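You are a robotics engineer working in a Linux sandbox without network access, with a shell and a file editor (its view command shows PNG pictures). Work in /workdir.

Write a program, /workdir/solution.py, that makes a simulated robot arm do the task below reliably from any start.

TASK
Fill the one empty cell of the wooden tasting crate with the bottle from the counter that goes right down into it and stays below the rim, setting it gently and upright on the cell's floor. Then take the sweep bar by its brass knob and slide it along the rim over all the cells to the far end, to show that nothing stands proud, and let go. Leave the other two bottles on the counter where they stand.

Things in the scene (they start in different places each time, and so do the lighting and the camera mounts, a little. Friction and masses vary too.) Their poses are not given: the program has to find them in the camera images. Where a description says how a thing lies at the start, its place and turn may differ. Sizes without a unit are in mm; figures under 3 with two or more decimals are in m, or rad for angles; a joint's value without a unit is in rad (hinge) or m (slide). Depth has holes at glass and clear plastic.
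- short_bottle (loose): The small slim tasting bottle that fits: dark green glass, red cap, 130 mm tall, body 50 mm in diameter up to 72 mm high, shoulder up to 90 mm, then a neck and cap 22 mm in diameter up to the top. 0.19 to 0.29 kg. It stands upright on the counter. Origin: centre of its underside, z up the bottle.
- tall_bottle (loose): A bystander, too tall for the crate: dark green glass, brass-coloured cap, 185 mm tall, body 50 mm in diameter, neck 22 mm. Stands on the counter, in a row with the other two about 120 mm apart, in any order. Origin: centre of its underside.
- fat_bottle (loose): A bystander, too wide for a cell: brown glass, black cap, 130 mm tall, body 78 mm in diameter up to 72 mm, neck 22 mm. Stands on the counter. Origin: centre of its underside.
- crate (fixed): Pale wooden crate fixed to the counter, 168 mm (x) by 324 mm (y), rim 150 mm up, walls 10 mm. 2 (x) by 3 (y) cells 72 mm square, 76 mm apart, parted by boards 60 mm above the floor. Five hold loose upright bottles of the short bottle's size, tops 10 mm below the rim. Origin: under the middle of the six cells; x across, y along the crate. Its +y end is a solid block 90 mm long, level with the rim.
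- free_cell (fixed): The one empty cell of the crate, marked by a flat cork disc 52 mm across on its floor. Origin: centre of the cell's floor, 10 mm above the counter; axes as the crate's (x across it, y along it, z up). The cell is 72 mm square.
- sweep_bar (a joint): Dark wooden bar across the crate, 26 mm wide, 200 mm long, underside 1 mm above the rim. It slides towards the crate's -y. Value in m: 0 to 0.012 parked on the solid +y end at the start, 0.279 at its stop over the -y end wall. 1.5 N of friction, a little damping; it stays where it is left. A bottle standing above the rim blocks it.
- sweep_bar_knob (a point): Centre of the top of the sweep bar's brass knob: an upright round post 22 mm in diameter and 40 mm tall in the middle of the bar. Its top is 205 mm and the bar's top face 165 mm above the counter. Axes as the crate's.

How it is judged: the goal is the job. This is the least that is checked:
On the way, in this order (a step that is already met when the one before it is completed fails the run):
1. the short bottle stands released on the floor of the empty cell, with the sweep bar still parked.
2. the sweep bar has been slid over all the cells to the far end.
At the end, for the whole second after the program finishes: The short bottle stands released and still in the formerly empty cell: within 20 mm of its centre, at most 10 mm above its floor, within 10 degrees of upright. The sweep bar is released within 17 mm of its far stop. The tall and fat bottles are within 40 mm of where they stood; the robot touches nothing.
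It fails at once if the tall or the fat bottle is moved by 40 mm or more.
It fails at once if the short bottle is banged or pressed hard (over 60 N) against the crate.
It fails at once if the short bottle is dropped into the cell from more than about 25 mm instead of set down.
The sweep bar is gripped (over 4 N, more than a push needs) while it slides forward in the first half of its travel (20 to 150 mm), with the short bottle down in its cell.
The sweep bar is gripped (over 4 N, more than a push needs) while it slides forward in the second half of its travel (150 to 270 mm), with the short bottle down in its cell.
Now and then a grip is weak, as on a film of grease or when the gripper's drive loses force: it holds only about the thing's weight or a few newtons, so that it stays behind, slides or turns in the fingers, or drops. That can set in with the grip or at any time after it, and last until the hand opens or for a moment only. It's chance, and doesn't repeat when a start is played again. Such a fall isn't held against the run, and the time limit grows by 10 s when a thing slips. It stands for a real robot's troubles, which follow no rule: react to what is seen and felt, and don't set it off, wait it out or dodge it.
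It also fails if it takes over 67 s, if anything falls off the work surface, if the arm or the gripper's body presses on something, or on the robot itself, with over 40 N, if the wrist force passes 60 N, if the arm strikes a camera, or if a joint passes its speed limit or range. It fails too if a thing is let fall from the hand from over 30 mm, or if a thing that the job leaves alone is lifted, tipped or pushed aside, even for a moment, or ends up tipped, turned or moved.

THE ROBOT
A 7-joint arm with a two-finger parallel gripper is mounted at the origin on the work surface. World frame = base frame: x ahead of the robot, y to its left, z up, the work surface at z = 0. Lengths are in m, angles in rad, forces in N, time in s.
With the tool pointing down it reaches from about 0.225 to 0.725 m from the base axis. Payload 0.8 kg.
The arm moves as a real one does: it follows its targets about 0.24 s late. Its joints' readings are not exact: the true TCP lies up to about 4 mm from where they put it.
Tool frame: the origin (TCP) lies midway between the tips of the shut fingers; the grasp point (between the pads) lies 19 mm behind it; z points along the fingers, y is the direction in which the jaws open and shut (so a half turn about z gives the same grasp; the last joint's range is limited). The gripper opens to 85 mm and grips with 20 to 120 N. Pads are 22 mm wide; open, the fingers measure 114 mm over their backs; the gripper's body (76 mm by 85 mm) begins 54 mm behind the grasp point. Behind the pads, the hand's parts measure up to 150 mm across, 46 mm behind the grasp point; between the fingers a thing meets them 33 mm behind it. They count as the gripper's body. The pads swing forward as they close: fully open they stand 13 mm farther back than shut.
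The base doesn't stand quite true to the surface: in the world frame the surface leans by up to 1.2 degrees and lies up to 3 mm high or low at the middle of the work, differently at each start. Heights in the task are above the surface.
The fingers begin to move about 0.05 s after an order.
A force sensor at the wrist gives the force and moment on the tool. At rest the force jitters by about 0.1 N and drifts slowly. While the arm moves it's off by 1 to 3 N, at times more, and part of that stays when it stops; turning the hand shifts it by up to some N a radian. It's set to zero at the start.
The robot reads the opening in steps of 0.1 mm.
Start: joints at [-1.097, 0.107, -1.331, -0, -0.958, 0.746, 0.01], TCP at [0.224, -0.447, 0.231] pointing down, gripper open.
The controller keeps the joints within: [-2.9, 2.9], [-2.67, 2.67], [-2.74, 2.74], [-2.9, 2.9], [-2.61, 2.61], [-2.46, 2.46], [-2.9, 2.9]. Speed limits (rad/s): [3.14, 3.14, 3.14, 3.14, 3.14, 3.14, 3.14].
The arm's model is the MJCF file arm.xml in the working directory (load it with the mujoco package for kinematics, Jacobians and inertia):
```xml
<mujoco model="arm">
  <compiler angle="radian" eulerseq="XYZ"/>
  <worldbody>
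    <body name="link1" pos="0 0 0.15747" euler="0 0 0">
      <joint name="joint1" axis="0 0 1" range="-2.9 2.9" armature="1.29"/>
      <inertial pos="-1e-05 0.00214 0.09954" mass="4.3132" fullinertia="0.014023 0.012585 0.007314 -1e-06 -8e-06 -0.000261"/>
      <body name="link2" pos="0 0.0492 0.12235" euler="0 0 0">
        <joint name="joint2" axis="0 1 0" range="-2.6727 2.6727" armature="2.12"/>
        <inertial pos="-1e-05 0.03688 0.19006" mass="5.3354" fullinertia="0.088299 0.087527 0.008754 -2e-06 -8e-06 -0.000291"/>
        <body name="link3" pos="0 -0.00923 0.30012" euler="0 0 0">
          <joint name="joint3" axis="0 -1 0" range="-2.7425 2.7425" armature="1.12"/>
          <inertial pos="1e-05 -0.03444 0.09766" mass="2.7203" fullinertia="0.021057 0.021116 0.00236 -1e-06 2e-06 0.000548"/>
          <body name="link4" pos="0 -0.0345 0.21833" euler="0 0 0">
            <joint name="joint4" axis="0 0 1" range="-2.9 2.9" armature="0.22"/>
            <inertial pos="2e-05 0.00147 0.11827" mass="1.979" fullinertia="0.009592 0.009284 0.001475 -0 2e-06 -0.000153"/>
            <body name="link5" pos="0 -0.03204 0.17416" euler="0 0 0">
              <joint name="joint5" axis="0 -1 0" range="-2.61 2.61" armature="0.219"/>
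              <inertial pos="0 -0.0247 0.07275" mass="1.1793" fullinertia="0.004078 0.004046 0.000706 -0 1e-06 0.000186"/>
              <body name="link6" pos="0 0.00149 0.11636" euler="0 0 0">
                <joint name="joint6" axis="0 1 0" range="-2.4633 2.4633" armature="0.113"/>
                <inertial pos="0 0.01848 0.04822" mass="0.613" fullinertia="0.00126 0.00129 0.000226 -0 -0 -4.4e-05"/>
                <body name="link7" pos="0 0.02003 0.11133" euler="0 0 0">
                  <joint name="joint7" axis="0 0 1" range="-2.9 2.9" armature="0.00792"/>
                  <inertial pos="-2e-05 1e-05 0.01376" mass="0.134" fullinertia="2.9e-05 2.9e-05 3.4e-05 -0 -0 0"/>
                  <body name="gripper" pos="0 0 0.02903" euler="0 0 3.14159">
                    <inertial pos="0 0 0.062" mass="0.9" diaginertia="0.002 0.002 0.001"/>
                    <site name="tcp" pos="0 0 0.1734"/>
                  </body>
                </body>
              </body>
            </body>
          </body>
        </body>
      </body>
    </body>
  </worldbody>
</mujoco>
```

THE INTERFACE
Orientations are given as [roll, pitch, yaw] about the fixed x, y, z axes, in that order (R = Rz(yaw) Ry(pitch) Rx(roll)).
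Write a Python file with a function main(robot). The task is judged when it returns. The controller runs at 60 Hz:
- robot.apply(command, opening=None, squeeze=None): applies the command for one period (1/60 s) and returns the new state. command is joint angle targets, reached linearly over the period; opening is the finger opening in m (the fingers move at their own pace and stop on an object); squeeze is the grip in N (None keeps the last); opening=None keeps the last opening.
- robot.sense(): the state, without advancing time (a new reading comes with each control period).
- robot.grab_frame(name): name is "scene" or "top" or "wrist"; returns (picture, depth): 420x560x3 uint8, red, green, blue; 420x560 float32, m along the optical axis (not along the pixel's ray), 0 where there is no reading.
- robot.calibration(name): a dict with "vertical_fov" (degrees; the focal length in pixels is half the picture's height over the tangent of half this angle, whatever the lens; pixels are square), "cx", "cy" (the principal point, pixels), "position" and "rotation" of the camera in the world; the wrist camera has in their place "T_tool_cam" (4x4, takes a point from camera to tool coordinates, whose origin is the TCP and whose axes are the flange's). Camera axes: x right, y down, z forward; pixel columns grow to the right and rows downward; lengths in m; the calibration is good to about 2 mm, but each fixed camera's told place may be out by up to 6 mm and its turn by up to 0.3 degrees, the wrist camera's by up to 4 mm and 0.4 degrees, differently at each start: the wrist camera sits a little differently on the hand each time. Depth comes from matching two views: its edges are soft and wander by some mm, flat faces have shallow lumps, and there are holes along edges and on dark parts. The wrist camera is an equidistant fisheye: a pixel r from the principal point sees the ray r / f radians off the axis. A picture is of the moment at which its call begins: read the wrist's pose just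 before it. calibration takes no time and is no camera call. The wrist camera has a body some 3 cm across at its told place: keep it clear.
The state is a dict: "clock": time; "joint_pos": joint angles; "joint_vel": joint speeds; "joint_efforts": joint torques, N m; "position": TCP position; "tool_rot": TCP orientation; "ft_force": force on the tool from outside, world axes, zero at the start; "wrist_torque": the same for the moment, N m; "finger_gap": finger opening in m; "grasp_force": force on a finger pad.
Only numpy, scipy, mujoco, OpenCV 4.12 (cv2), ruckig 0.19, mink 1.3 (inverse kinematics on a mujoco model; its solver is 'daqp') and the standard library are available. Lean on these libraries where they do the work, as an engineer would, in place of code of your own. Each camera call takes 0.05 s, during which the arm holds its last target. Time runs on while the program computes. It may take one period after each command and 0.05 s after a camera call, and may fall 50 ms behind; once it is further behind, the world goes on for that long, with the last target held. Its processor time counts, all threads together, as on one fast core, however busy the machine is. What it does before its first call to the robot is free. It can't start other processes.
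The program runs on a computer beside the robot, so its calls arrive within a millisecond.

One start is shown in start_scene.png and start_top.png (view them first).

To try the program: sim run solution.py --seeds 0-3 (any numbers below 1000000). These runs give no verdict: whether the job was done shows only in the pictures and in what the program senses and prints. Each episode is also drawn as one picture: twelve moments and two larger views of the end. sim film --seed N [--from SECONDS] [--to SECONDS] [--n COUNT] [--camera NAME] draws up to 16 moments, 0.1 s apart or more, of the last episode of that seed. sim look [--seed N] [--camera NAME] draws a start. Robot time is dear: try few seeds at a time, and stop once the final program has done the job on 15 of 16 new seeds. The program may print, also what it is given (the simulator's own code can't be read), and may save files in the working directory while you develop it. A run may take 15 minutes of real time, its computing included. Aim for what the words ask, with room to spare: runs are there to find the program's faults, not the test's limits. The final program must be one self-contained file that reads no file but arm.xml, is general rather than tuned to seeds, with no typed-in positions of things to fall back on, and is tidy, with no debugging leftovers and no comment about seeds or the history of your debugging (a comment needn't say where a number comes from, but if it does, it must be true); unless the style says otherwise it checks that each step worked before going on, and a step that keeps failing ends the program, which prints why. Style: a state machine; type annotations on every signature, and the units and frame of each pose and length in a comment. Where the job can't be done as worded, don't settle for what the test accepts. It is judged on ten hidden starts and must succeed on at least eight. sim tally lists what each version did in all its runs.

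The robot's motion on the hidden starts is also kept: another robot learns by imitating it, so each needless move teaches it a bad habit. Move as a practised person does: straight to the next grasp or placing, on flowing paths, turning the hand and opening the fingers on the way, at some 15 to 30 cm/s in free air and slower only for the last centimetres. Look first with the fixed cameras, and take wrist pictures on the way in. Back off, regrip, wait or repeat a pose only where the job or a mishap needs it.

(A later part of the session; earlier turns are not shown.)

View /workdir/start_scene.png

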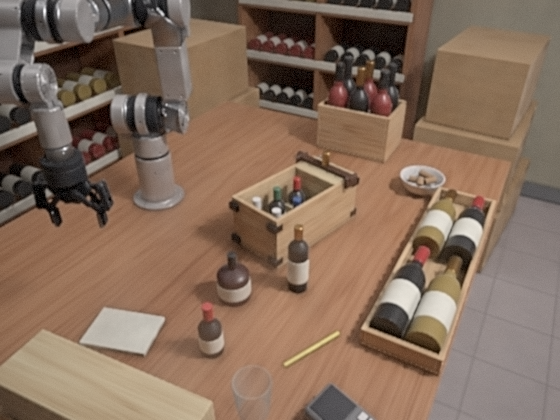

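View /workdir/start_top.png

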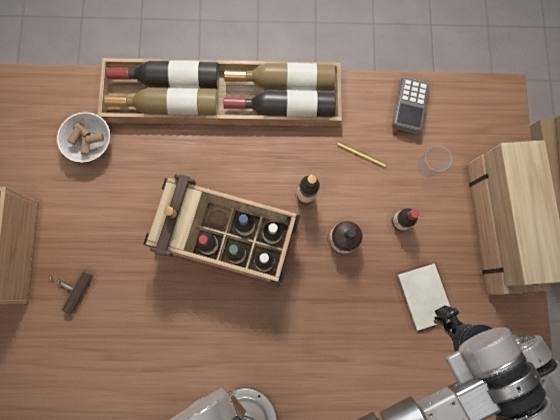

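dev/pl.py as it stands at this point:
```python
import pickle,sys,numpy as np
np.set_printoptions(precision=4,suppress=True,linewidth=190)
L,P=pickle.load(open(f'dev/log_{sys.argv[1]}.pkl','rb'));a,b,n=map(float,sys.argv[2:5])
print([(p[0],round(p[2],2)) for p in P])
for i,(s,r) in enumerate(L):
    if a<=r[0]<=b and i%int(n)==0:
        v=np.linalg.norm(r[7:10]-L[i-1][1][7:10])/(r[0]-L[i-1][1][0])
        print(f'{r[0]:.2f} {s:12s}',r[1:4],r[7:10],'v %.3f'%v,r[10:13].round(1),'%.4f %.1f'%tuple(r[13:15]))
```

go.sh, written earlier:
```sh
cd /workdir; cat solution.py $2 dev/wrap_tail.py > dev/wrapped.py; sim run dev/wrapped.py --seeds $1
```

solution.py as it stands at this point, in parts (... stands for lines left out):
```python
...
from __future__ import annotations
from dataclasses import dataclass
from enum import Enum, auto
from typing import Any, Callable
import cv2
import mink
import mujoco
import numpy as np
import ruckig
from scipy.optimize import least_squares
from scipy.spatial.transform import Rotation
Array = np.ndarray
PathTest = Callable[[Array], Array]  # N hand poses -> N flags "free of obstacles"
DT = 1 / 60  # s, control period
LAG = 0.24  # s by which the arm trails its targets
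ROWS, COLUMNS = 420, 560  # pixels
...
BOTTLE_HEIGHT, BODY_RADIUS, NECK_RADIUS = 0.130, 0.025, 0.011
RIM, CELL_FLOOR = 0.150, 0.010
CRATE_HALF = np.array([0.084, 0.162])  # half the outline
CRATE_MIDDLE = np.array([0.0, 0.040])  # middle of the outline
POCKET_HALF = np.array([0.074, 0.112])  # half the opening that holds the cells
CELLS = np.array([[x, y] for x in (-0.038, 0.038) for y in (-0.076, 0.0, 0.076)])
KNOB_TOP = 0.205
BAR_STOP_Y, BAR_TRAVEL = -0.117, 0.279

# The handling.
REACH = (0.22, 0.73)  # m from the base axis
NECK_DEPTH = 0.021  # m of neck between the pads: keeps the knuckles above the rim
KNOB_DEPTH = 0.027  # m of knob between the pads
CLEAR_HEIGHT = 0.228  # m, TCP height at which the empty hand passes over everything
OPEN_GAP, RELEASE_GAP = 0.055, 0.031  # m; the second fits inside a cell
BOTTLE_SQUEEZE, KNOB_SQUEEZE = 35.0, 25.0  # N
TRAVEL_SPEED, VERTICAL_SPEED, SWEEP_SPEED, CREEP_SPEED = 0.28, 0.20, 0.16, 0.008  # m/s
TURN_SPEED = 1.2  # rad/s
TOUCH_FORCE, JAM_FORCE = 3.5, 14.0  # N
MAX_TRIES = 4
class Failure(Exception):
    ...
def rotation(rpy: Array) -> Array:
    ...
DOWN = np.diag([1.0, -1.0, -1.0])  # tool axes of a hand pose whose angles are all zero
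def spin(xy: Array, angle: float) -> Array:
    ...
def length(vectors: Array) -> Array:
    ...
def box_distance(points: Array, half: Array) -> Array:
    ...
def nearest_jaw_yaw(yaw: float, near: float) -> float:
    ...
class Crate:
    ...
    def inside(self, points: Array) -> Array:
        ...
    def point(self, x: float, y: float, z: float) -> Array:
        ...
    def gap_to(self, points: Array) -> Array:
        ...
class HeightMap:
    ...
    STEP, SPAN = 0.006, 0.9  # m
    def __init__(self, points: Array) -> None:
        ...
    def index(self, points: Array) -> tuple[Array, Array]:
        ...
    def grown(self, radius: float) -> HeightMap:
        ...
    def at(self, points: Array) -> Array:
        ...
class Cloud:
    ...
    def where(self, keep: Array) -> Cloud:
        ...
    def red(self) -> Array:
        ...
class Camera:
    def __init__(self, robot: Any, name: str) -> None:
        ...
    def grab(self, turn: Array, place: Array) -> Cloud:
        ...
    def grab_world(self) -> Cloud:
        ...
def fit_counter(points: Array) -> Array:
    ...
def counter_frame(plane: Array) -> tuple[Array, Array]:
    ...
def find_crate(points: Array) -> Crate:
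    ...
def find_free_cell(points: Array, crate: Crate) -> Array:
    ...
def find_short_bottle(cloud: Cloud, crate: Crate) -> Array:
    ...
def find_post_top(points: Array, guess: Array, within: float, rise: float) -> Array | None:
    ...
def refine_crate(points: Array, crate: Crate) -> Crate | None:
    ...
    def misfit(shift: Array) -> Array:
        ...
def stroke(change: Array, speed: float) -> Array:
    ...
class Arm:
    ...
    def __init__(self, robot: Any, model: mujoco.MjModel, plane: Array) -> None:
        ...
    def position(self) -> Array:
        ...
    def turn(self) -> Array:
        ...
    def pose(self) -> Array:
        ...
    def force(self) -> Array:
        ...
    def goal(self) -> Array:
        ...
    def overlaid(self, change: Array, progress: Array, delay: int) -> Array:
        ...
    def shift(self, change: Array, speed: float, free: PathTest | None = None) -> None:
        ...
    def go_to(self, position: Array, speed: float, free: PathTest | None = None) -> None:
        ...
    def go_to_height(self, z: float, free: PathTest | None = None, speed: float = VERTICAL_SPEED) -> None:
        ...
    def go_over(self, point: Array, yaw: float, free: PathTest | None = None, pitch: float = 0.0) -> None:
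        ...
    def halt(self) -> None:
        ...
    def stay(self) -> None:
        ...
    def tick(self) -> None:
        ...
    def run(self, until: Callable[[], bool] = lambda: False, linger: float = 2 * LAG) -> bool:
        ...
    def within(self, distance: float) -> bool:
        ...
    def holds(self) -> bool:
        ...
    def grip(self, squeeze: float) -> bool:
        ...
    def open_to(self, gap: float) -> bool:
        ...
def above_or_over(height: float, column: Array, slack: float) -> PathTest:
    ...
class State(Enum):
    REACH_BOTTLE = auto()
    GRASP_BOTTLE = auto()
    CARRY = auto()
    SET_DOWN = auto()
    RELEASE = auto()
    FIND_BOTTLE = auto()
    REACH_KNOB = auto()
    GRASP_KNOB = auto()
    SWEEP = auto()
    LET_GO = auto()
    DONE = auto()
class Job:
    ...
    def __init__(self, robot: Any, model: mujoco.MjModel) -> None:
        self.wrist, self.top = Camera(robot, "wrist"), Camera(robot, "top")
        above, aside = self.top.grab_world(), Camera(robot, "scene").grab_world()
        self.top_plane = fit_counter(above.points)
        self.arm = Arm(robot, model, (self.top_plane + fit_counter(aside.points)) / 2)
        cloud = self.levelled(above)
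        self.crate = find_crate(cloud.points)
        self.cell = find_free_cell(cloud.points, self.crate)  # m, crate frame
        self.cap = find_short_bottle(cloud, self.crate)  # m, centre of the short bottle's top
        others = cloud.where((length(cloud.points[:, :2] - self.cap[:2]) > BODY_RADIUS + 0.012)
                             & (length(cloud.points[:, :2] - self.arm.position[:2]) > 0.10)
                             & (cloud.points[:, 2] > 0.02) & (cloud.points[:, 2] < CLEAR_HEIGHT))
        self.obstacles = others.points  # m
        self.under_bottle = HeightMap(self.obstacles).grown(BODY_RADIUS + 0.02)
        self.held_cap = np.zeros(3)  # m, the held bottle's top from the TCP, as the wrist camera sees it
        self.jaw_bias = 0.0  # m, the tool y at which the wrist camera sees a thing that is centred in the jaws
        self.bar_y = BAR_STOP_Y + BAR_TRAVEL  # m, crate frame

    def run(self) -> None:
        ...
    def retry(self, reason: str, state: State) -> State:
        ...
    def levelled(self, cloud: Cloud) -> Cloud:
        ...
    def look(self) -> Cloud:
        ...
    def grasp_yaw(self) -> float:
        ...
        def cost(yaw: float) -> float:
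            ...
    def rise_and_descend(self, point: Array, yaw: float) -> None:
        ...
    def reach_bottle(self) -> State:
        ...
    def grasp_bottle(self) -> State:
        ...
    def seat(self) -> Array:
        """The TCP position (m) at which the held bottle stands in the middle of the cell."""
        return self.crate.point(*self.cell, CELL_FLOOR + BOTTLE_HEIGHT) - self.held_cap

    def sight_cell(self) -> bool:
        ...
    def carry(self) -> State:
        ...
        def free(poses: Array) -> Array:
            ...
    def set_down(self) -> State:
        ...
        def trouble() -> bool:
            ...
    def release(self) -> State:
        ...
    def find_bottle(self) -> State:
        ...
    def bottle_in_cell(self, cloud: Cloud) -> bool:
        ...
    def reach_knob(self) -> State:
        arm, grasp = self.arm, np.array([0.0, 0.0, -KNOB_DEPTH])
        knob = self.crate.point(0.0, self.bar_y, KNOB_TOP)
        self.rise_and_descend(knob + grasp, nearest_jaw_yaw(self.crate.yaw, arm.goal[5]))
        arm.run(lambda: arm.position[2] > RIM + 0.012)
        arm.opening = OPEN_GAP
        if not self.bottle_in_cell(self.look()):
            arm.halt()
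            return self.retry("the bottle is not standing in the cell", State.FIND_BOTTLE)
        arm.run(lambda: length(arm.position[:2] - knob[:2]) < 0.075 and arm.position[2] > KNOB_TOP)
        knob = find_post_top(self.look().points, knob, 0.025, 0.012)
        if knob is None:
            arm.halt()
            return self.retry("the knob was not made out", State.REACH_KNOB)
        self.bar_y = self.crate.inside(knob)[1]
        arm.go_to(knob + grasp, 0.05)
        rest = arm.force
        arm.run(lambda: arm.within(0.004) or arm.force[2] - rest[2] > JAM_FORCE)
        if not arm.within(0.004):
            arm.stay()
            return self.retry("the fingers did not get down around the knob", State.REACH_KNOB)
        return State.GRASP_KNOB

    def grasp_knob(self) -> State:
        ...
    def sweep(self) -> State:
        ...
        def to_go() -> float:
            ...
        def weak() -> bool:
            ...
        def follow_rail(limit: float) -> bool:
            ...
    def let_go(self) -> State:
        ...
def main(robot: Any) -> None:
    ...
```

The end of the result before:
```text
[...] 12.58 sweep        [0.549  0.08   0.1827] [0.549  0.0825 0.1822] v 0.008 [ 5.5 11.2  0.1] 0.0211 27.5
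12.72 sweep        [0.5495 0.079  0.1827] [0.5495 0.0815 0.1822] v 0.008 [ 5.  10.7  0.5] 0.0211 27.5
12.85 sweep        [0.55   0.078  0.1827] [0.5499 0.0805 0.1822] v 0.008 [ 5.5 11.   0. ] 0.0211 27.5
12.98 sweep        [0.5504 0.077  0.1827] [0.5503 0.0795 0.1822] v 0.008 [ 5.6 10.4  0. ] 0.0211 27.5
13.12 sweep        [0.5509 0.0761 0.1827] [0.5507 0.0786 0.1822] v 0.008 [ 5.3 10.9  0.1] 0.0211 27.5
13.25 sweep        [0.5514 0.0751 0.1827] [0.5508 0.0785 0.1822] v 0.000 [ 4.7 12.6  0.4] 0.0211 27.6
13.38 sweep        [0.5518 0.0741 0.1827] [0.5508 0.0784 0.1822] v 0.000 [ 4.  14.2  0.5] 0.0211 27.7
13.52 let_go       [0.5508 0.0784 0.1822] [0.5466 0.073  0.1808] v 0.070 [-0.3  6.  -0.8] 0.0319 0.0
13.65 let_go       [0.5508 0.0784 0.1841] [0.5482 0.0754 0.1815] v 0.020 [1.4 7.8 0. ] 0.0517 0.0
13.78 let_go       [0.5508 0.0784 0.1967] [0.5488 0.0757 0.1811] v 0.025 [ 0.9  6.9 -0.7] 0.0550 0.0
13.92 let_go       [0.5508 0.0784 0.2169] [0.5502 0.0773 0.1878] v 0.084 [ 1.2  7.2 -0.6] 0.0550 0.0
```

```bash
cd /workdir; cat > dev/p3.py <<'E'
import sys,pickle; sys.path[:0]=['.']
from solution import *
np.set_printoptions(precision=4,suppress=True,linewidth=150)
for t in sys.argv[1:]:
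    L,P=pickle.load(open(f'dev/log_{t}.pkl','rb'))
    ax,o=counter_frame(fit_counter(P[0][5]));c=find_crate((P[0][5]-o)@ax)
    for st,n,cl,tu,pl,pts,col in P[4:]:
        r=refine_crate(pts,c)
        if r is None: print(st,None);continue
        c=r;k=find_post_top(pts,c.point(0,-.117 if st=='let_go' else .156,.205),.025,.012)
        print(st,c.origin,round(c.yaw,4),None if k is None else c.inside(k))
E
python dev/p3.py 29793 30124 28689
python - <<'E'
s=open('/workdir/solution.py').read()
s=s.replace("NECK_DEPTH = 0.021 ","NECK_DEPTH = 0.025 ")
s=s.replace("""        return self.crate.point(*self.cell, CELL_FLOOR + BOTTLE_HEIGHT) - self.held_cap
""","""        inward = END_CELL_SHIFT * np.sign(self.cell[1])
        return self.crate.point(self.cell[0], self.cell[1] - inward, CELL_FLOOR + BOTTLE_HEIGHT) - self.held_cap
""")
s=s.replace("KNOB_DEPTH = 0.027","END_CELL_SHIFT = 0.003  # m by which the bottle is set away from an end wall, to leave the finger room\nKNOB_DEPTH = 0.027")
s=s.replace("""        arm.run(lambda: length(arm.position[:2] - knob[:2]) < 0.075 and arm.position[2] > KNOB_TOP)
""","""        arm.run(lambda: length(arm.position[:2] - knob[:2]) < 0.022 and arm.position[2] > KNOB_TOP)
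""")
s=s.replace("BAR_STOP_Y + BAR_TRAVEL  #","BAR_STOP_Y + BAR_TRAVEL - 0.006  #")
open('/workdir/solution.py','w').write(s)
E
cat > dev/lost.py <<'E'

def _fb(self):
    a=self.arm;a.opening=OPEN_GAP;a.go_to_height(.33);a.run(linger=.3);self.look();a.run(linger=2);self.look();self.top.grab_world()
    raise Failure('lost')
Job.find_bottle=_fb
E
sh dev/go.sh 3-10 dev/lost.py
```

```text
carry [ 0.5421  0.0404 -0.0023] -0.4822 [0.0008 0.1583 0.2051]
set_down [ 0.5416  0.0412 -0.0032] -0.4846 [0.0028 0.1589 0.2048]
reach_knob [ 0.5415  0.0416 -0.0036] -0.4842 None
reach_knob [ 0.5422  0.042  -0.0034] -0.4842 None
reach_knob [ 0.5423  0.0421 -0.0035] -0.4811 None
reach_knob [ 0.5423  0.042  -0.0034] -0.4808 None
reach_knob [ 0.5425  0.0423 -0.0035] -0.4814 None
reach_knob [ 0.5423  0.0424 -0.0036] -0.4816 None
reach_knob [ 0.5426  0.0425 -0.0037] -0.4815 [0.0013 0.1558 0.2049]
reach_knob [ 0.5426  0.0424 -0.0036] -0.482 [0.0009 0.1564 0.2047]
let_go [ 0.5422  0.0381 -0.0009] -0.4824 [-0.0003 -0.1158  0.203 ]
carry [0.5015 0.1893 0.003 ] 0.415 [0.0003 0.1579 0.2048]
set_down [0.5006 0.1888 0.0028] 0.4149 [0.     0.1588 0.2047]
reach_knob [0.5019 0.1857 0.0027] 0.4139 None
reach_knob [0.5012 0.1867 0.0022] 0.4135 [0.0004 0.1595 0.205 ]
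let_go [0.5024 0.1855 0.0026] 0.4191 [ 0.0005 -0.1167  0.2051]
carry [ 0.463   0.0339 -0.0065] -0.4229 [0.0013 0.1601 0.2045]
set_down [ 0.4622  0.0345 -0.0057] -0.4253 None
reach_knob [ 0.4623  0.0344 -0.0056] -0.4247 None
reach_knob [ 0.4605  0.0358 -0.0061] -0.4257 [0.0008 0.161  0.2046]
let_go [ 0.4625  0.0339 -0.0055] -0.4252 [ 0.0005 -0.1169  0.2055]
seed 3: ran (8.44 s, 0.16 s of it while the program computed)
  peaks (forces smoothed over 0.04 s; joint_speed as a share of its limit): {'wrist_N': 2.22, 'joint_speed': 0.18}
  printed:
    tag 27896
    2.84 reach_bottle-> pos [ 0.5703 -0.3292  0.108 ] F [ 0.4 -0.1 -0.4] gap 0.0550 gf 0.0 held [0. 0. 0.] seat  
    3.14 grasp_bottle-> pos [ 0.5711 -0.33    0.1056] F [-1.3 -0.5 -0.8] gap 0.0205 gf 34.0 held [0.    0.    0.025] seat  
    3.7 s: the bottle slipped out of the fingers; going on with FIND_BOTTLE
    3.73 carry-> pos [ 0.5701 -0.3287  0.138 ] F [ 0.6  0.4 -0.4] gap 0.0140 gf 0.0 held [0.    0.    0.025] seat  
    Stopped: lost.
seed 4: ran (15.68 s, 0.17 s of it while the program computed)
  peaks (forces smoothed over 0.04 s; joint_speed as a share of its limit): {'wrist_N': 7.13, 'joint_speed': 0.19}
  printed:
    tag 29617
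    2.75 reach_bottle-> pos [ 0.5112 -0.2777  0.1016] F [ 0.9 -0.4  0.1] gap 0.0550 gf 0.0 held [0. 0. 0.] seat  
    3.05 grasp_bottle-> pos [ 0.5119 -0.2781  0.0989] F [ 0.1 -1.6 -0.9] gap 0.0206 gf 34.3 held [0.    0.    0.025] seat  
    5.02 carry-> pos [ 0.5167 -0.0354  0.3233] F [ 3.2 -0.9 -1.6] gap 0.0205 gf 34.3 held [-0.0007  0.0008  0.0238] seat  
    7.27 set_down-> pos [0.5261 0.0099 0.1091] F [ 3.  -1.6  1.5] gap 0.0205 gf 34.4 held [-0.0004  0.0006  0.0238] seat [ 0.0003 -0.     -0.0006] 
    7.40 release-> pos [0.5266 0.01   0.108 ] F [ 3.7 -1.3 -0. ] gap 0.0304 gf 0.0 held [-0.0004  0.0006  0.0238] seat [ 0.0008  0.0001 -0.0016] 
    9.73 reach_knob-> pos [0.6034 0.2256 0.174 ] F [ 3.1 -1.9 -0.3] gap 0.0550 gf 0.0 held [-0.0004  0.0006  0.0238] seat  
    10.03 grasp_knob-> pos [0.6037 0.2257 0.1709] F [ 2.8 -1.7 -4. ] gap 0.0212 gf 27.3 held [-0.0004  0.0006  0.0238] seat  
    13.25 sweep-> pos [ 0.5553 -0.0412  0.1712] F [ 8.6  2.6 -0.8] gap 0.0212 gf 27.6 held [-0.0004  0.0006  0.0238] seat  bar -0.1183
    14.33 let_go-> pos [ 0.5554 -0.0412  0.2351] F [ 2.9 -1.7 -0.1] gap 0.0550 gf 0.0 held [-0.0004  0.0006  0.0238] seat  
    The bottle stands in its cell and the bar is at the far end.
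seed 5: ran (15.34 s, 0.23 s of it while the program computed)
  peaks (forces smoothed over 0.04 s; joint_speed as a share of its limit): {'wrist_N': 8.56, 'joint_speed': 0.19}
  printed:
    tag 29041
    2.93 reach_bottle-> pos [ 0.4698 -0.1507  0.1083] F [ 0.9 -0.4 -0.3] gap 0.0550 gf 0.0 held [0. 0. 0.] seat  
    3.23 grasp_bottle-> pos [ 0.4706 -0.1511  0.1057] F [-0.1 -0.3 -1.4] gap 0.0206 gf 34.3 held [0.    0.    0.025] seat  
    5.30 carry-> pos [0.5566 0.1521 0.2856] F [-0.7 -3.2 -4.1] gap 0.0205 gf 34.3 held [-0.0009 -0.0006  0.0241] seat  
    7.37 set_down-> pos [0.5736 0.2004 0.1156] F [-2.6 -3.  -1. ] gap 0.0205 gf 34.6 held [-0.0003 -0.0008  0.0241] seat [0.0003 0.0001 0.0002] 
    7.50 release-> pos [0.574  0.2005 0.1152] F [-1.2 -2.8 -0.1] gap 0.0304 gf 0.0 held [-0.0003 -0.0008  0.0241] seat [ 0.0006  0.0002 -0.0003] 
    9.52 reach_knob-> pos [0.5244 0.3552 0.1802] F [-2.  -3.2 -0.6] gap 0.0550 gf 0.0 held [-0.0003 -0.0008  0.0241] seat  
    9.82 grasp_knob-> pos [0.5243 0.3581 0.1783] F [-2.8 -1.7 -3.6] gap 0.0211 gf 27.5 held [-0.0003 -0.0008  0.0241] seat  
    12.88 sweep-> pos [0.545  0.0795 0.1786] F [ 3.8  2.3 -0.1] gap 0.0211 gf 28.0 held [-0.0003 -0.0008  0.0241] seat  bar -0.1180
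    13.93 let_go-> pos [0.5451 0.0798 0.2351] F [-1.5 -2.9  0.3] gap 0.0550 gf 0.0 held [-0.0003 -0.0008  0.0241] seat  
    The bottle stands in its cell and the bar is at the far end.
seed 6: ran (14.85 s, 0.17 s of it while the program computed)
  peaks (forces smoothed over 0.04 s; joint_speed as a share of its limit): {'wrist_N': 10.14, 'joint_speed': 0.2}
  printed:
    tag 33531
    2.48 reach_bottle-> pos [ 0.4346 -0.3091  0.1095] F [-2.3  0.   0.2] gap 0.0550 gf 0.0 held [0. 0. 0.] seat  
    2.78 grasp_bottle-> pos [ 0.4352 -0.3091  0.1068] F [-2.   0.4 -1.3] gap 0.0205 gf 34.2 held [0.    0.    0.025] seat  
    4.77 carry-> pos [0.4283 0.0127 0.2908] F [-3.5 -0.8 -1.4] gap 0.0203 gf 34.3 held [ 0.0003 -0.0009  0.024 ] seat  
    6.87 set_down-> pos [0.4283 0.0637 0.118 ] F [-4.8 -0.6  1. ] gap 0.0203 gf 34.6 held [ 0.0004 -0.0006  0.024 ] seat [ 0.0001  0.0001 -0.0004] 
    7.00 release-> pos [0.429  0.0638 0.1177] F [-4.3 -0.3 -0.1] gap 0.0303 gf 0.0 held [ 0.0004 -0.0006  0.024 ] seat [ 0.0008  0.0002 -0.0007] 
    8.98 reach_knob-> pos [0.4867 0.2095 0.1837] F [-4.2  0.  -0.1] gap 0.0550 gf 0.0 held [ 0.0004 -0.0006  0.024 ] seat  
    9.28 grasp_knob-> pos [0.4869 0.2096 0.181 ] F [-4.7 -0.9 -4.5] gap 0.0210 gf 26.6 held [ 0.0004 -0.0006  0.024 ] seat  
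    12.47 sweep-> pos [ 0.4514 -0.0594  0.1809] F [ 1.4  4.1 -5.8] gap 0.0210 gf 26.6 held [ 0.0004 -0.0006  0.024 ] seat  bar -0.1181
    13.50 let_go-> pos [ 0.4516 -0.0594  0.2351] F [-4.7 -0.2 -0.2] gap 0.0550 gf 0.0 held [ 0.0004 -0.0006  0.024 ] seat  
    The bottle stands in its cell and the bar is at the far end.
seed 7: ran (15.97 s, 0.15 s of it while the program computed)
  peaks (forces smoothed over 0.04 s; joint_speed as a share of its limit): {'wrist_N': 7.84, 'joint_speed': 0.23}
  printed:
    tag 26493
    2.37 reach_bottle-> pos [ 0.4358 -0.3485  0.1071] F [-1.2  1.7 -0.6] gap 0.0550 gf 0.0 held [0. 0. 0.] seat  
    2.67 grasp_bottle-> pos [ 0.4365 -0.3493  0.1044] F [-2.3  0.1 -0.8] gap 0.0205 gf 34.1 held [0.    0.    0.025] seat  
    5.52 carry-> pos [0.5048 0.2031 0.3262] F [-2.6  3.5 -0.3] gap 0.0204 gf 34.3 held [-0.0003  0.0015  0.0243] seat  
    7.55 set_down-> pos [0.5157 0.2569 0.1142] F [-3.3  0.7  1.6] gap 0.0204 gf 34.8 held [-0.0006  0.0013  0.0242] seat [0.0004 0.0002 0.0006] 
    7.68 release-> pos [0.5161 0.2571 0.114 ] F [-2.5  1.9 -0. ] gap 0.0303 gf 0.0 held [-0.0006  0.0013  0.0242] seat [0.0008 0.0004 0.0004] 
    9.70 reach_knob-> pos [0.5404 0.4143 0.1794] F [-3.   1.4 -0.5] gap 0.0550 gf 0.0 held [-0.0006  0.0013  0.0242] seat  
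    10.00 grasp_knob-> pos [0.5405 0.415  0.1769] F [-2.8  1.4 -3.1] gap 0.0211 gf 26.8 held [-0.0006  0.0013  0.0242] seat  
    13.57 sweep-> pos [0.5631 0.1418 0.1774] F [1.7 7.2 0.8] gap 0.0211 gf 27.3 held [-0.0006  0.0013  0.0242] seat  bar -0.1196
    14.62 let_go-> pos [0.5632 0.1421 0.235 ] F [-3.   1.6 -0.9] gap 0.0550 gf 0.0 held [-0.0006  0.0013  0.0242] seat  
    The bottle stands in its cell and the bar is at the far end.
seed 8: ran (14.92 s, 0.16 s of it while the program computed)
  peaks (forces smoothed over 0.04 s; joint_speed as a share of its limit): {'wrist_N': 9.17, 'joint_speed': 0.2}
  printed:
    tag 32083
    2.64 reach_bottle-> pos [ 0.4065 -0.2095  0.1101] F [ 3.6 -1.3 -1. ] gap 0.0550 gf 0.0 held [0. 0. 0.] seat  
    2.94 grasp_bottle-> pos [ 0.4067 -0.2099  0.1072] F [ 3.1 -2.3 -0.6] gap 0.0205 gf 34.0 held [0.    0.    0.025] seat  
    4.78 carry-> pos [0.5324 0.0815 0.2887] F [ 7.7  1.2 -3.1] gap 0.0204 gf 34.3 held [0.0003 0.0019 0.0243] seat  
    6.83 set_down-> pos [0.5553 0.1311 0.1173] F [ 6.8 -0.1  0.7] gap 0.0204 gf 34.7 held [-0.0003  0.002   0.0242] seat [ 0.0002 -0.      0.0001] 
    6.96 release-> pos [0.5558 0.1313 0.1172] F [7.2 0.3 0. ] gap 0.0303 gf 0.0 held [-0.0003  0.002   0.0242] seat [ 0.0008  0.0001 -0.0001] 
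    8.93 reach_knob-> pos [0.4992 0.2824 0.1835] F [ 7.6  0.6 -0.8] gap 0.0550 gf 0.0 held [-0.0003  0.002   0.0242] seat  
    9.22 grasp_knob-> pos [0.4992 0.2832 0.1806] F [ 6.8 -0.2 -4.1] gap 0.0211 gf 26.8 held [-0.0003  0.002   0.0242] seat  
    12.54 sweep-> pos [0.5324 0.0098 0.1803] F [12.9  5.  -3.4] gap 0.0211 gf 26.9 held [-0.0003  0.002   0.0242] seat  bar -0.1200
    13.57 let_go-> pos [0.5327 0.0098 0.235 ] F [7.  0.3 0.6] gap 0.0550 gf 0.0 held [-0.0003  0.002   0.0242] seat  
    The bottle stands in its cell and the bar is at the far end.
seed 9: ran (8.69 s, 0.16 s of it while the program computed)
  peaks (forces smoothed over 0.04 s; joint_speed as a share of its limit): {'wrist_N': 2.57, 'joint_speed': 0.21}
  printed:
    tag 30765
    3.11 reach_bottle-> pos [ 0.4452 -0.0799  0.1102] F [-0.4  2.3 -0.9] gap 0.0550 gf 0.0 held [0. 0. 0.] seat  
    3.41 grasp_bottle-> pos [ 0.4458 -0.0795  0.1073] F [ 0.   2.7 -1.6] gap 0.0205 gf 34.1 held [0.    0.    0.025] seat  
    4.0 s: the bottle slipped out of the fingers; going on with FIND_BOTTLE
    3.99 carry-> pos [ 0.4452 -0.0798  0.1409] F [ 0.9  2.4 -1.2] gap 0.0124 gf 0.0 held [0.    0.    0.025] seat  
    Stopped: lost.
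seed 10: ran (16.11 s, 0.16 s of it while the program computed)
  peaks (forces smoothed over 0.04 s; joint_speed as a share of its limit): {'wrist_N': 7.59, 'joint_speed': 0.2}
  printed:
    tag 33438
    2.81 reach_bottle-> pos [ 0.5202 -0.2657  0.1083] F [ 0.2 -0.2 -0.4] gap 0.0550 gf 0.0 held [0. 0. 0.] seat  
    3.11 grasp_bottle-> pos [ 0.5201 -0.2661  0.1056] F [-1.4 -2.4 -1.5] gap 0.0206 gf 33.9 held [0.    0.    0.025] seat  
    5.72 carry-> pos [0.5299 0.1321 0.3234] F [ 1.7 -1.5 -2.2] gap 0.0205 gf 34.3 held [0.0001 0.0032 0.0241] seat  
    7.91 set_down-> pos [0.5353 0.1873 0.1143] F [ 0.2 -2.7  0.4] gap 0.0205 gf 34.5 held [-0.0002  0.003   0.0241] seat [ 0.0007  0.     -0.0001] 
    8.04 release-> pos [0.5353 0.1875 0.1133] F [ 0.6 -2.  -0.1] gap 0.0304 gf 0.0 held [-0.0002  0.003   0.0241] seat [ 0.0008  0.0002 -0.0012] 
    9.84 reach_knob-> pos [0.5826 0.2629 0.1787] F [ 0.1 -1.7  0.3] gap 0.0550 gf 0.0 held [-0.0002  0.003   0.0241] seat  
    10.14 grasp_knob-> pos [0.5829 0.2607 0.1765] F [ 0.2 -2.5 -3.3] gap 0.0211 gf 27.2 held [-0.0002  0.003   0.0241] seat  
    13.71 sweep-> pos [ 0.5464 -0.0082  0.1777] F [6.4 1.6 3.1] gap 0.0211 gf 28.1 held [-0.0002  0.003   0.0241] seat  bar -0.1217
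    14.76 let_go-> pos [ 0.5465 -0.0081  0.2351] F [ 0.5 -2.  -0.1] gap 0.0550 gf 0.0 held [-0.0002  0.003   0.0241] seat  
    The bottle stands in its cell and the bar is at the far end.
seed 3 drawn, picture: /workdir/pics/film_21_3.png
seed 4 drawn, picture: /workdir/pics/film_21_4.png
seed 5 drawn, picture: /workdir/pics/film_21_5.png
seed 6 drawn, picture: /workdir/pics/film_21_6.png
seed 7 drawn, picture: /workdir/pics/film_21_7.png
seed 8 drawn, picture: /workdir/pics/film_21_8.png
seed 9 drawn, picture: /workdir/pics/film_21_9.png
seed 10 drawn, picture: /workdir/pics/film_21_10.png
8 run
```

```bash
cd /workdir; python dev/pl.py 27896 3.0 3.9 2; python dev/pl.py 30765 3.3 4.1 2; python dev/pl.py 28689 4.4 4.8 1;python dev/pl.py 30124 5.25 5.5 1;  python dev/pl.py 29617 6.6 8.2 4
```

View /workdir/pics/film_21_3.png

```text
[('', 0.05), ('', 0.1), ('reach_bottle', 1.86), ('reach_bottle', 2.29), ('find_bottle', 5.03), ('find_bottle', 7.09), ('find_bottle', 7.14)]
3.01 grasp_bottle [ 0.5706 -0.3292  0.1043] [ 0.5713 -0.3298  0.1063] v 0.011 [-0.1 -0.2 -0.9] 0.0393 0.0
3.04 grasp_bottle [ 0.5706 -0.3292  0.1043] [ 0.5714 -0.3298  0.106 ] v 0.010 [-0.  -0.3 -0.9] 0.0342 0.0
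3.08 grasp_bottle [ 0.5706 -0.3292  0.1043] [ 0.5715 -0.3299  0.1057] v 0.008 [-0.4 -0.2 -0.7] 0.0292 0.0
3.11 grasp_bottle [ 0.5706 -0.3292  0.1043] [ 0.5715 -0.3299  0.1055] v 0.006 [-0.1  0.  -0.5] 0.0242 0.3
3.14 grasp_bottle [ 0.5706 -0.3292  0.1043] [ 0.5711 -0.33    0.1056] v 0.014 [-1.3 -0.5 -0.8] 0.0205 34.0
3.17 carry        [ 0.5706 -0.3292  0.1043] [ 0.5712 -0.33    0.1056] v 0.004 [-0.4  0.1  1.4] 0.0204 34.3
3.21 carry        [ 0.5706 -0.3292  0.1046] [ 0.5712 -0.3301  0.1056] v 0.004 [-0.3 -0.8  1.5] 0.0204 34.1
3.24 carry        [ 0.5706 -0.3292  0.1051] [ 0.5712 -0.3299  0.1056] v 0.007 [-0.4 -0.6  1.3] 0.0204 34.1
3.27 carry        [ 0.5706 -0.3292  0.1063] [ 0.5712 -0.3299  0.1056] v 0.001 [-0.4 -0.5  1.8] 0.0204 34.1
3.31 carry        [ 0.5706 -0.3292  0.1082] [ 0.571  -0.3299  0.1054] v 0.010 [-0.6 -0.9  2.1] 0.0204 34.5
3.34 carry        [ 0.5706 -0.3292  0.1109] [ 0.5708 -0.33    0.1053] v 0.004 [-0.6 -1.1  1.6] 0.0204 34.6
3.38 carry        [ 0.5706 -0.3292  0.1146] [ 0.5706 -0.3299  0.1051] v 0.016 [-0.3 -1.   0.3] 0.0212 10.8
3.41 carry        [ 0.5706 -0.3292  0.1191] [ 0.5702 -0.3294  0.1047] v 0.022 [-0.2 -0.7 -0.2] 0.0216 6.2
3.44 carry        [ 0.5706 -0.3292  0.1245] [ 0.5698 -0.3289  0.1044] v 0.018 [-0.6 -0.4 -0.6] 0.0217 4.9
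3.48 carry        [ 0.5706 -0.3292  0.1308] [ 0.5695 -0.3285  0.1046] v 0.022 [ 0.6  0.1 -1.3] 0.0217 4.7
3.51 carry        [ 0.5706 -0.3292  0.138 ] [ 0.5689 -0.3281  0.1056] v 0.041 [-0.   0.  -1.3] 0.0217 4.5
3.54 carry        [ 0.5706 -0.3292  0.146 ] [ 0.5687 -0.3278  0.1075] v 0.067 [-0.1  1.2 -2. ] 0.0217 4.2
3.58 carry        [ 0.5706 -0.329   0.1546] [ 0.5685 -0.3277  0.1106] v 0.101 [-0.7  0.7 -1.6] 0.0217 3.7
3.61 carry        [ 0.5708 -0.3284  0.1636] [ 0.5686 -0.3277  0.1149] v 0.139 [-0.2  0.6 -1.9] 0.0217 2.8
3.64 carry        [ 0.571  -0.3273  0.1729] [ 0.5689 -0.3279  0.1204] v 0.173 [ 0.5 -0.4 -1.1] 0.0217 1.8
3.67 carry        [ 0.5715 -0.3255  0.1822] [ 0.5692 -0.3282  0.1269] v 0.200 [-0.8 -0.1 -1.4] 0.0212 2.0
3.71 carry        [ 0.5722 -0.3228  0.1916] [ 0.5698 -0.3285  0.1341] v 0.224 [ 0.4  0.7 -1. ] 0.0167 0.0
3.74 find_bottle  [ 0.5731 -0.3193  0.2009] [ 0.5704 -0.3288  0.142 ] v 0.239 [ 0.4 -0.3  0.2] 0.0114 0.0
3.77 find_bottle  [ 0.5739 -0.316   0.2091] [ 0.5709 -0.3288  0.1502] v 0.248 [ 0.7 -0.5  0. ] 0.0059 0.0
3.81 find_bottle  [ 0.5745 -0.3135  0.2158] [ 0.5713 -0.3283  0.1586] v 0.255 [ 1.2  0.6 -0.6] 0.0095 0.0
3.84 find_bottle  [ 0.575  -0.3116  0.2213] [ 0.5717 -0.3273  0.1671] v 0.257 [ 0.2 -0.7 -0.6] 0.0143 0.0
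3.88 find_bottle  [ 0.5753 -0.3104  0.2258] [ 0.5723 -0.3257  0.1756] v 0.262 [-0.7  0.1 -0.8] 0.0193 0.0
[('', 0.05), ('', 0.1), ('reach_bottle', 2.16), ('reach_bottle', 2.54), ('find_bottle', 5.28), ('find_bottle', 7.34), ('find_bottle', 7.39)]
3.31 grasp_bottle [ 0.4453 -0.0797  0.1064] [ 0.4457 -0.0798  0.1076] v 0.007 [-0.3  2.1 -1. ] 0.0342 0.0
3.34 grasp_bottle [ 0.4453 -0.0797  0.1064] [ 0.4456 -0.0798  0.1074] v 0.006 [-0.3  1.9 -0.7] 0.0292 0.0
3.38 grasp_bottle [ 0.4453 -0.0797  0.1064] [ 0.4456 -0.0798  0.1072] v 0.005 [-0.4  1.9 -0.9] 0.0242 0.0
3.41 grasp_bottle [ 0.4453 -0.0797  0.1064] [ 0.4458 -0.0795  0.1073] v 0.015 [ 0.   2.7 -1.6] 0.0205 34.1
3.44 carry        [ 0.4453 -0.0797  0.1064] [ 0.446  -0.0797  0.1073] v 0.005 [0.  2.  1.6] 0.0204 34.3
3.48 carry        [ 0.4453 -0.0797  0.1066] [ 0.446  -0.0797  0.1073] v 0.004 [-0.2  2.3  0.3] 0.0204 34.1
3.51 carry        [ 0.4453 -0.0797  0.1072] [ 0.446  -0.0797  0.1073] v 0.002 [-0.1  2.2  0.5] 0.0204 34.1
3.54 carry        [ 0.4453 -0.0797  0.1084] [ 0.446  -0.0797  0.1073] v 0.001 [0.1 2.  0.9] 0.0204 34.1
3.58 carry        [ 0.4453 -0.0797  0.1102] [ 0.446  -0.0796  0.1072] v 0.005 [0.5 2.7 1.1] 0.0204 34.5
3.61 carry        [ 0.4453 -0.0797  0.113 ] [ 0.4461 -0.0796  0.1072] v 0.001 [0.2 2.5 0.9] 0.0204 34.5
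3.64 carry        [ 0.4453 -0.0797  0.1166] [ 0.446  -0.0796  0.1071] v 0.004 [0.3 2.4 0.9] 0.0209 19.1
3.67 carry        [ 0.4453 -0.0797  0.1212] [ 0.446  -0.0796  0.1071] v 0.002 [0.2 2.3 0.3] 0.0211 15.6
3.71 carry        [ 0.4453 -0.0797  0.1266] [ 0.4459 -0.0796  0.1071] v 0.006 [ 0.6  1.8 -0.8] 0.0212 14.7
3.74 carry        [ 0.4453 -0.0797  0.1329] [ 0.445  -0.0795  0.1073] v 0.035 [ 0.3  1.6 -2.4] 0.0212 14.4
3.77 carry        [ 0.4453 -0.0797  0.1401] [ 0.4434 -0.0792  0.1081] v 0.060 [ 0.5  1.8 -3.6] 0.0212 14.1
3.81 carry        [ 0.4453 -0.0797  0.1481] [ 0.4421 -0.0791  0.1101] v 0.078 [-1.   2.2 -3.3] 0.0212 13.2
3.84 carry        [ 0.4455 -0.0795  0.1567] [ 0.4419 -0.0792  0.1135] v 0.111 [-1.1  2.  -2.6] 0.0212 11.5
3.88 carry        [ 0.4458 -0.0791  0.1657] [ 0.4426 -0.0794  0.1181] v 0.151 [ 0.1  1.5 -1.5] 0.0212 9.2
3.91 carry        [ 0.4466 -0.0782  0.175 ] [ 0.4435 -0.0796  0.1238] v 0.180 [-1.2  0.6 -1.4] 0.0212 6.1
3.94 carry        [ 0.4479 -0.0768  0.1843] [ 0.444  -0.0798  0.1302] v 0.197 [ 0.6  1.5 -2.1] 0.0204 6.0
3.98 carry        [ 0.4497 -0.0748  0.1936] [ 0.4448 -0.0798  0.1372] v 0.216 [-0.8  2.  -1.5] 0.0151 0.0
4.01 find_bottle  [ 0.4522 -0.0721  0.203 ] [ 0.4456 -0.0797  0.1447] v 0.230 [ 0.2  1.6 -1.6] 0.0097 0.0
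4.04 find_bottle  [ 0.4544 -0.0696  0.2111] [ 0.4463 -0.0794  0.1525] v 0.237 [-0.4  2.3 -1.9] 0.0044 0.0
4.08 find_bottle  [ 0.4561 -0.0676  0.2179] [ 0.447  -0.0788  0.1606] v 0.244 [-0.1  2.2 -1.5] 0.0079 0.0
[('', 0.05), ('', 0.1), ('reach_bottle', 1.93), ('reach_bottle', 2.38), ('carry', 5.12), ('set_down', 6.05), ('reach_knob', 7.88), ('reach_knob', 8.82), ('let_go', 14.07)]
4.40 carry        [ 0.5357 -0.2017  0.3287] [ 0.5615 -0.2607  0.296 ] v 0.348 [-0.9 -0.  -2.3] 0.0203 34.3
4.42 carry        [ 0.5339 -0.1974  0.3295] [ 0.5602 -0.2568  0.3   ] v 0.344 [-1.9 -0.7 -2.4] 0.0203 34.3
4.43 carry        [ 0.5322 -0.1931  0.33  ] [ 0.5587 -0.2528  0.3037] v 0.340 [ 0.   0.3 -1.7] 0.0203 34.3
4.45 carry        [ 0.5304 -0.1888  0.3304] [ 0.5572 -0.2488  0.3072] v 0.332 [ 0.6  1.8 -1.8] 0.0203 34.3
4.47 carry        [ 0.5286 -0.1844  0.3307] [ 0.5556 -0.2447  0.3104] v 0.326 [-0.8  2.1 -1. ] 0.0203 34.2
4.48 carry        [ 0.5269 -0.1801  0.3309] [ 0.5539 -0.2405  0.3133] v 0.322 [-1.2  1.8 -0.3] 0.0203 34.1
4.50 carry        [ 0.5251 -0.1758  0.331 ] [ 0.5522 -0.2363  0.3159] v 0.313 [-1.7  2.3  0.6] 0.0203 34.0
4.52 carry        [ 0.5233 -0.1715  0.331 ] [ 0.5504 -0.2321  0.3184] v 0.309 [-1.1  1.   0.6] 0.0203 34.0
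4.53 carry        [ 0.5216 -0.1671  0.3311] [ 0.5486 -0.2279  0.3205] v 0.310 [-1.3  0.6 -0.9] 0.0203 34.0
4.55 carry        [ 0.5198 -0.1628  0.3311] [ 0.5466 -0.2236  0.3225] v 0.306 [ 0.1  1.3 -2.4] 0.0203 34.0
4.57 carry        [ 0.518  -0.1585  0.3311] [ 0.5447 -0.2192  0.3242] v 0.302 [ 1.5  1.5 -2.2] 0.0206 22.4
4.58 carry        [ 0.5163 -0.1542  0.3311] [ 0.5428 -0.2149  0.3258] v 0.300 [-0.3  0.8 -1.9] 0.0208 21.8
4.60 carry        [ 0.5145 -0.1499  0.3311] [ 0.541  -0.2106  0.3273] v 0.292 [ 0.5  0.6 -0.9] 0.0209 19.4
4.62 carry        [ 0.5128 -0.1455  0.3311] [ 0.5393 -0.2064  0.3286] v 0.286 [ 0.3 -0.4  0.5] 0.0209 18.9
4.63 carry        [ 0.511  -0.1412  0.3311] [ 0.5376 -0.2021  0.3298] v 0.285 [0.1 0.6 0.3] 0.0209 17.6
4.65 carry        [ 0.5092 -0.1369  0.3311] [ 0.536  -0.1978  0.3309] v 0.283 [ 0.7 -0.2 -3.4] 0.0201 39.1
4.67 carry        [ 0.5075 -0.1326  0.3311] [ 0.5341 -0.1934  0.3317] v 0.288 [ 1.1  1.3 -0.7] 0.0200 34.3
4.68 carry        [ 0.5057 -0.1283  0.3311] [ 0.5322 -0.1891  0.3324] v 0.291 [-0.5  0.5 -0.5] 0.0198 34.3
4.70 carry        [ 0.5039 -0.1239  0.3311] [ 0.5304 -0.1847  0.333 ] v 0.285 [ 0.4 -0.  -1. ] 0.0198 34.3
4.72 carry        [ 0.5022 -0.1196  0.331 ] [ 0.5286 -0.1804  0.3336] v 0.282 [ 1.1 -0.  -0.6] 0.0198 34.3
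4.73 carry        [ 0.5004 -0.1153  0.331 ] [ 0.5268 -0.176   0.334 ] v 0.284 [ 1.8  0.2 -0.6] 0.0197 34.3
4.75 carry        [ 0.4987 -0.111   0.3308] [ 0.525  -0.1717  0.3344] v 0.281 [ 1.1  0.7 -2.3] 0.0197 34.2
4.77 carry        [ 0.4969 -0.1067  0.3306] [ 0.5233 -0.1674  0.3348] v 0.280 [ 1.7  1.3 -2.3] 0.0197 34.2
4.78 carry        [ 0.4952 -0.1024  0.3302] [ 0.5215 -0.1631  0.3352] v 0.282 [ 0.5  1.2 -2.7] 0.0197 34.2
4.80 carry        [ 0.4935 -0.0983  0.3297] [ 0.5197 -0.1588  0.3355] v 0.280 [ 1.   1.8 -3.3] 0.0197 34.2
[('', 0.05), ('', 0.1), ('reach_bottle', 2.45), ('reach_bottle', 2.87), ('carry', 5.35), ('set_down', 6.23), ('reach_knob', 8.17), ('reach_knob', 8.85), ('let_go', 14.45)]
5.25 carry        [0.4659 0.1658 0.2817] [0.4884 0.1198 0.2952] v 0.265 [ 1.9  7.8 -4.4] 0.0202 34.3
5.27 carry        [0.4651 0.1677 0.2814] [0.4867 0.1237 0.2947] v 0.260 [ 2.5  6.9 -3.8] 0.0202 34.3
5.28 carry        [0.4644 0.1693 0.2812] [0.4851 0.1276 0.2941] v 0.256 [ 0.9  5.9 -3.2] 0.0202 34.3
5.30 carry        [0.4638 0.1708 0.2811] [0.4834 0.1313 0.2935] v 0.248 [ 1.   6.2 -1.7] 0.0202 34.3
5.37 set_down     [0.4633 0.172  0.281 ] [0.4772 0.1447 0.2907] v 0.225 [ 1.1  6.3 -2.5] 0.0202 33.5
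5.38 set_down     [0.4628 0.173  0.281 ] [0.4758 0.1477 0.29  ] v 0.203 [ 0.8  6.4 -4.1] 0.0202 32.3
5.40 set_down     [0.4625 0.1738 0.2809] [0.4745 0.1507 0.2895] v 0.196 [ 0.8  7.2 -4.5] 0.0201 35.5
5.42 set_down     [0.4624 0.1744 0.2808] [0.4732 0.1533 0.2888] v 0.182 [ 1.2  7.6 -4.5] 0.0201 34.3
5.43 set_down     [0.4623 0.1747 0.2805] [0.472  0.1558 0.2883] v 0.167 [ 1.3  7.7 -4.3] 0.0200 34.3
5.45 set_down     [0.4624 0.1749 0.2802] [0.4709 0.158  0.2877] v 0.150 [ 1.5  8.1 -3.3] 0.0200 34.3
5.47 set_down     [0.4627 0.1748 0.2797] [0.4699 0.1599 0.2873] v 0.132 [ 0.7  8.2 -2.8] 0.0200 34.3
5.48 set_down     [0.463  0.1746 0.279 ] [0.4692 0.1615 0.2868] v 0.112 [ 0.9  8.3 -2.6] 0.0200 34.3
5.50 set_down     [0.4634 0.1743 0.2782] [0.4685 0.1629 0.2864] v 0.096 [ 0.9  7.  -2.6] 0.0200 34.3
[('', 0.05), ('', 0.1), ('reach_bottle', 1.78), ('reach_bottle', 2.22), ('carry', 5.07), ('set_down', 6.02), ('reach_knob', 8.15), ('reach_knob', 9.3), ('let_go', 14.38)]
6.62 set_down     [0.5258 0.0099 0.1112] [0.5252 0.0099 0.119 ] v 0.072 [ 3.2 -1.5 -2.5] 0.0205 34.3
6.68 set_down     [0.5258 0.0099 0.1109] [0.5254 0.0099 0.1157] v 0.039 [ 3.1 -1.6 -2.4] 0.0205 34.3
6.75 set_down     [0.5258 0.0099 0.1104] [0.5259 0.0099 0.1141] v 0.019 [ 3.3 -1.5 -1.7] 0.0205 34.3
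6.82 set_down     [0.5258 0.0099 0.1099] [0.5263 0.0099 0.1132] v 0.012 [ 3.6 -1.1 -2. ] 0.0205 34.3
6.88 set_down     [0.5258 0.0099 0.1094] [0.5263 0.0099 0.1124] v 0.013 [ 3.8 -1.4 -1.8] 0.0205 34.3
6.95 set_down     [0.5258 0.0099 0.1088] [0.5262 0.0099 0.1115] v 0.014 [ 3.6 -1.3 -1.3] 0.0205 34.3
7.02 set_down     [0.5258 0.0099 0.1083] [0.526  0.0099 0.1107] v 0.012 [ 3.6 -1.6 -1.7] 0.0205 34.3
7.08 set_down     [0.5258 0.0099 0.1078] [0.526  0.0099 0.11  ] v 0.010 [ 3.4 -1.6 -1.9] 0.0205 34.3
7.15 set_down     [0.5258 0.0099 0.1072] [0.526  0.0099 0.1094] v 0.010 [ 3.6 -1.9 -1.7] 0.0205 34.3
7.22 set_down     [0.5258 0.0099 0.1067] [0.526  0.0099 0.1091] v 0.007 [ 3.4 -1.7 -1.1] 0.0205 34.4
7.28 release      [0.5261 0.0099 0.1091] [0.5261 0.0099 0.1091] v 0.003 [ 3.3 -1.7  1.5] 0.0205 34.4
7.35 release      [0.5261 0.0099 0.1091] [0.5265 0.0099 0.1087] v 0.018 [ 3.8 -1.7  0.4] 0.0241 0.1
7.42 reach_knob   [0.5261 0.0099 0.1091] [0.5264 0.01   0.1079] v 0.014 [ 3.4 -1.3 -0.4] 0.0309 0.0
7.48 reach_knob   [0.5261 0.0099 0.1096] [0.5265 0.0099 0.108 ] v 0.015 [ 3.1 -1.8  0.2] 0.0310 0.0
7.55 reach_knob   [0.5261 0.0099 0.1119] [0.5266 0.0099 0.1082] v 0.007 [ 3.2 -1.4  0.4] 0.0310 0.0
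7.62 reach_knob   [0.5261 0.0099 0.1174] [0.5263 0.01   0.108 ] v 0.008 [ 3.5 -1.4 -0.1] 0.0310 0.0
7.68 reach_knob   [0.5261 0.0099 0.1264] [0.5252 0.0099 0.1084] v 0.022 [ 3.3 -1.6 -0.3] 0.0310 0.0
7.75 reach_knob   [0.5261 0.0099 0.1383] [0.5249 0.0099 0.1107] v 0.046 [ 3.8 -1.4 -0.8] 0.0310 0.0
7.82 reach_knob   [0.5261 0.0099 0.1514] [0.5246 0.0099 0.1158] v 0.096 [ 3.7 -2.  -1.1] 0.0310 0.0
7.88 reach_knob   [0.5261 0.0099 0.1647] [0.5252 0.0099 0.1243] v 0.146 [ 5.8 -1.3  0. ] 0.0310 0.0
7.95 reach_knob   [0.5261 0.01   0.1781] [0.5261 0.0099 0.1353] v 0.174 [ 3.   0.5 -0.3] 0.0310 0.0
8.02 reach_knob   [0.5266 0.0111 0.1914] [0.5267 0.0098 0.1475] v 0.186 [ 2.6 -1.3  0.8] 0.0310 0.0
8.08 reach_knob   [0.5278 0.0147 0.2042] [0.5269 0.01   0.1601] v 0.192 [ 3.  -2.5 -1. ] 0.0310 0.0
8.20 reach_knob   [0.5303 0.0216 0.2149] [0.5278 0.0113 0.1825] v 0.193 [ 3.4 -3.1 -0.1] 0.0310 0.0
```

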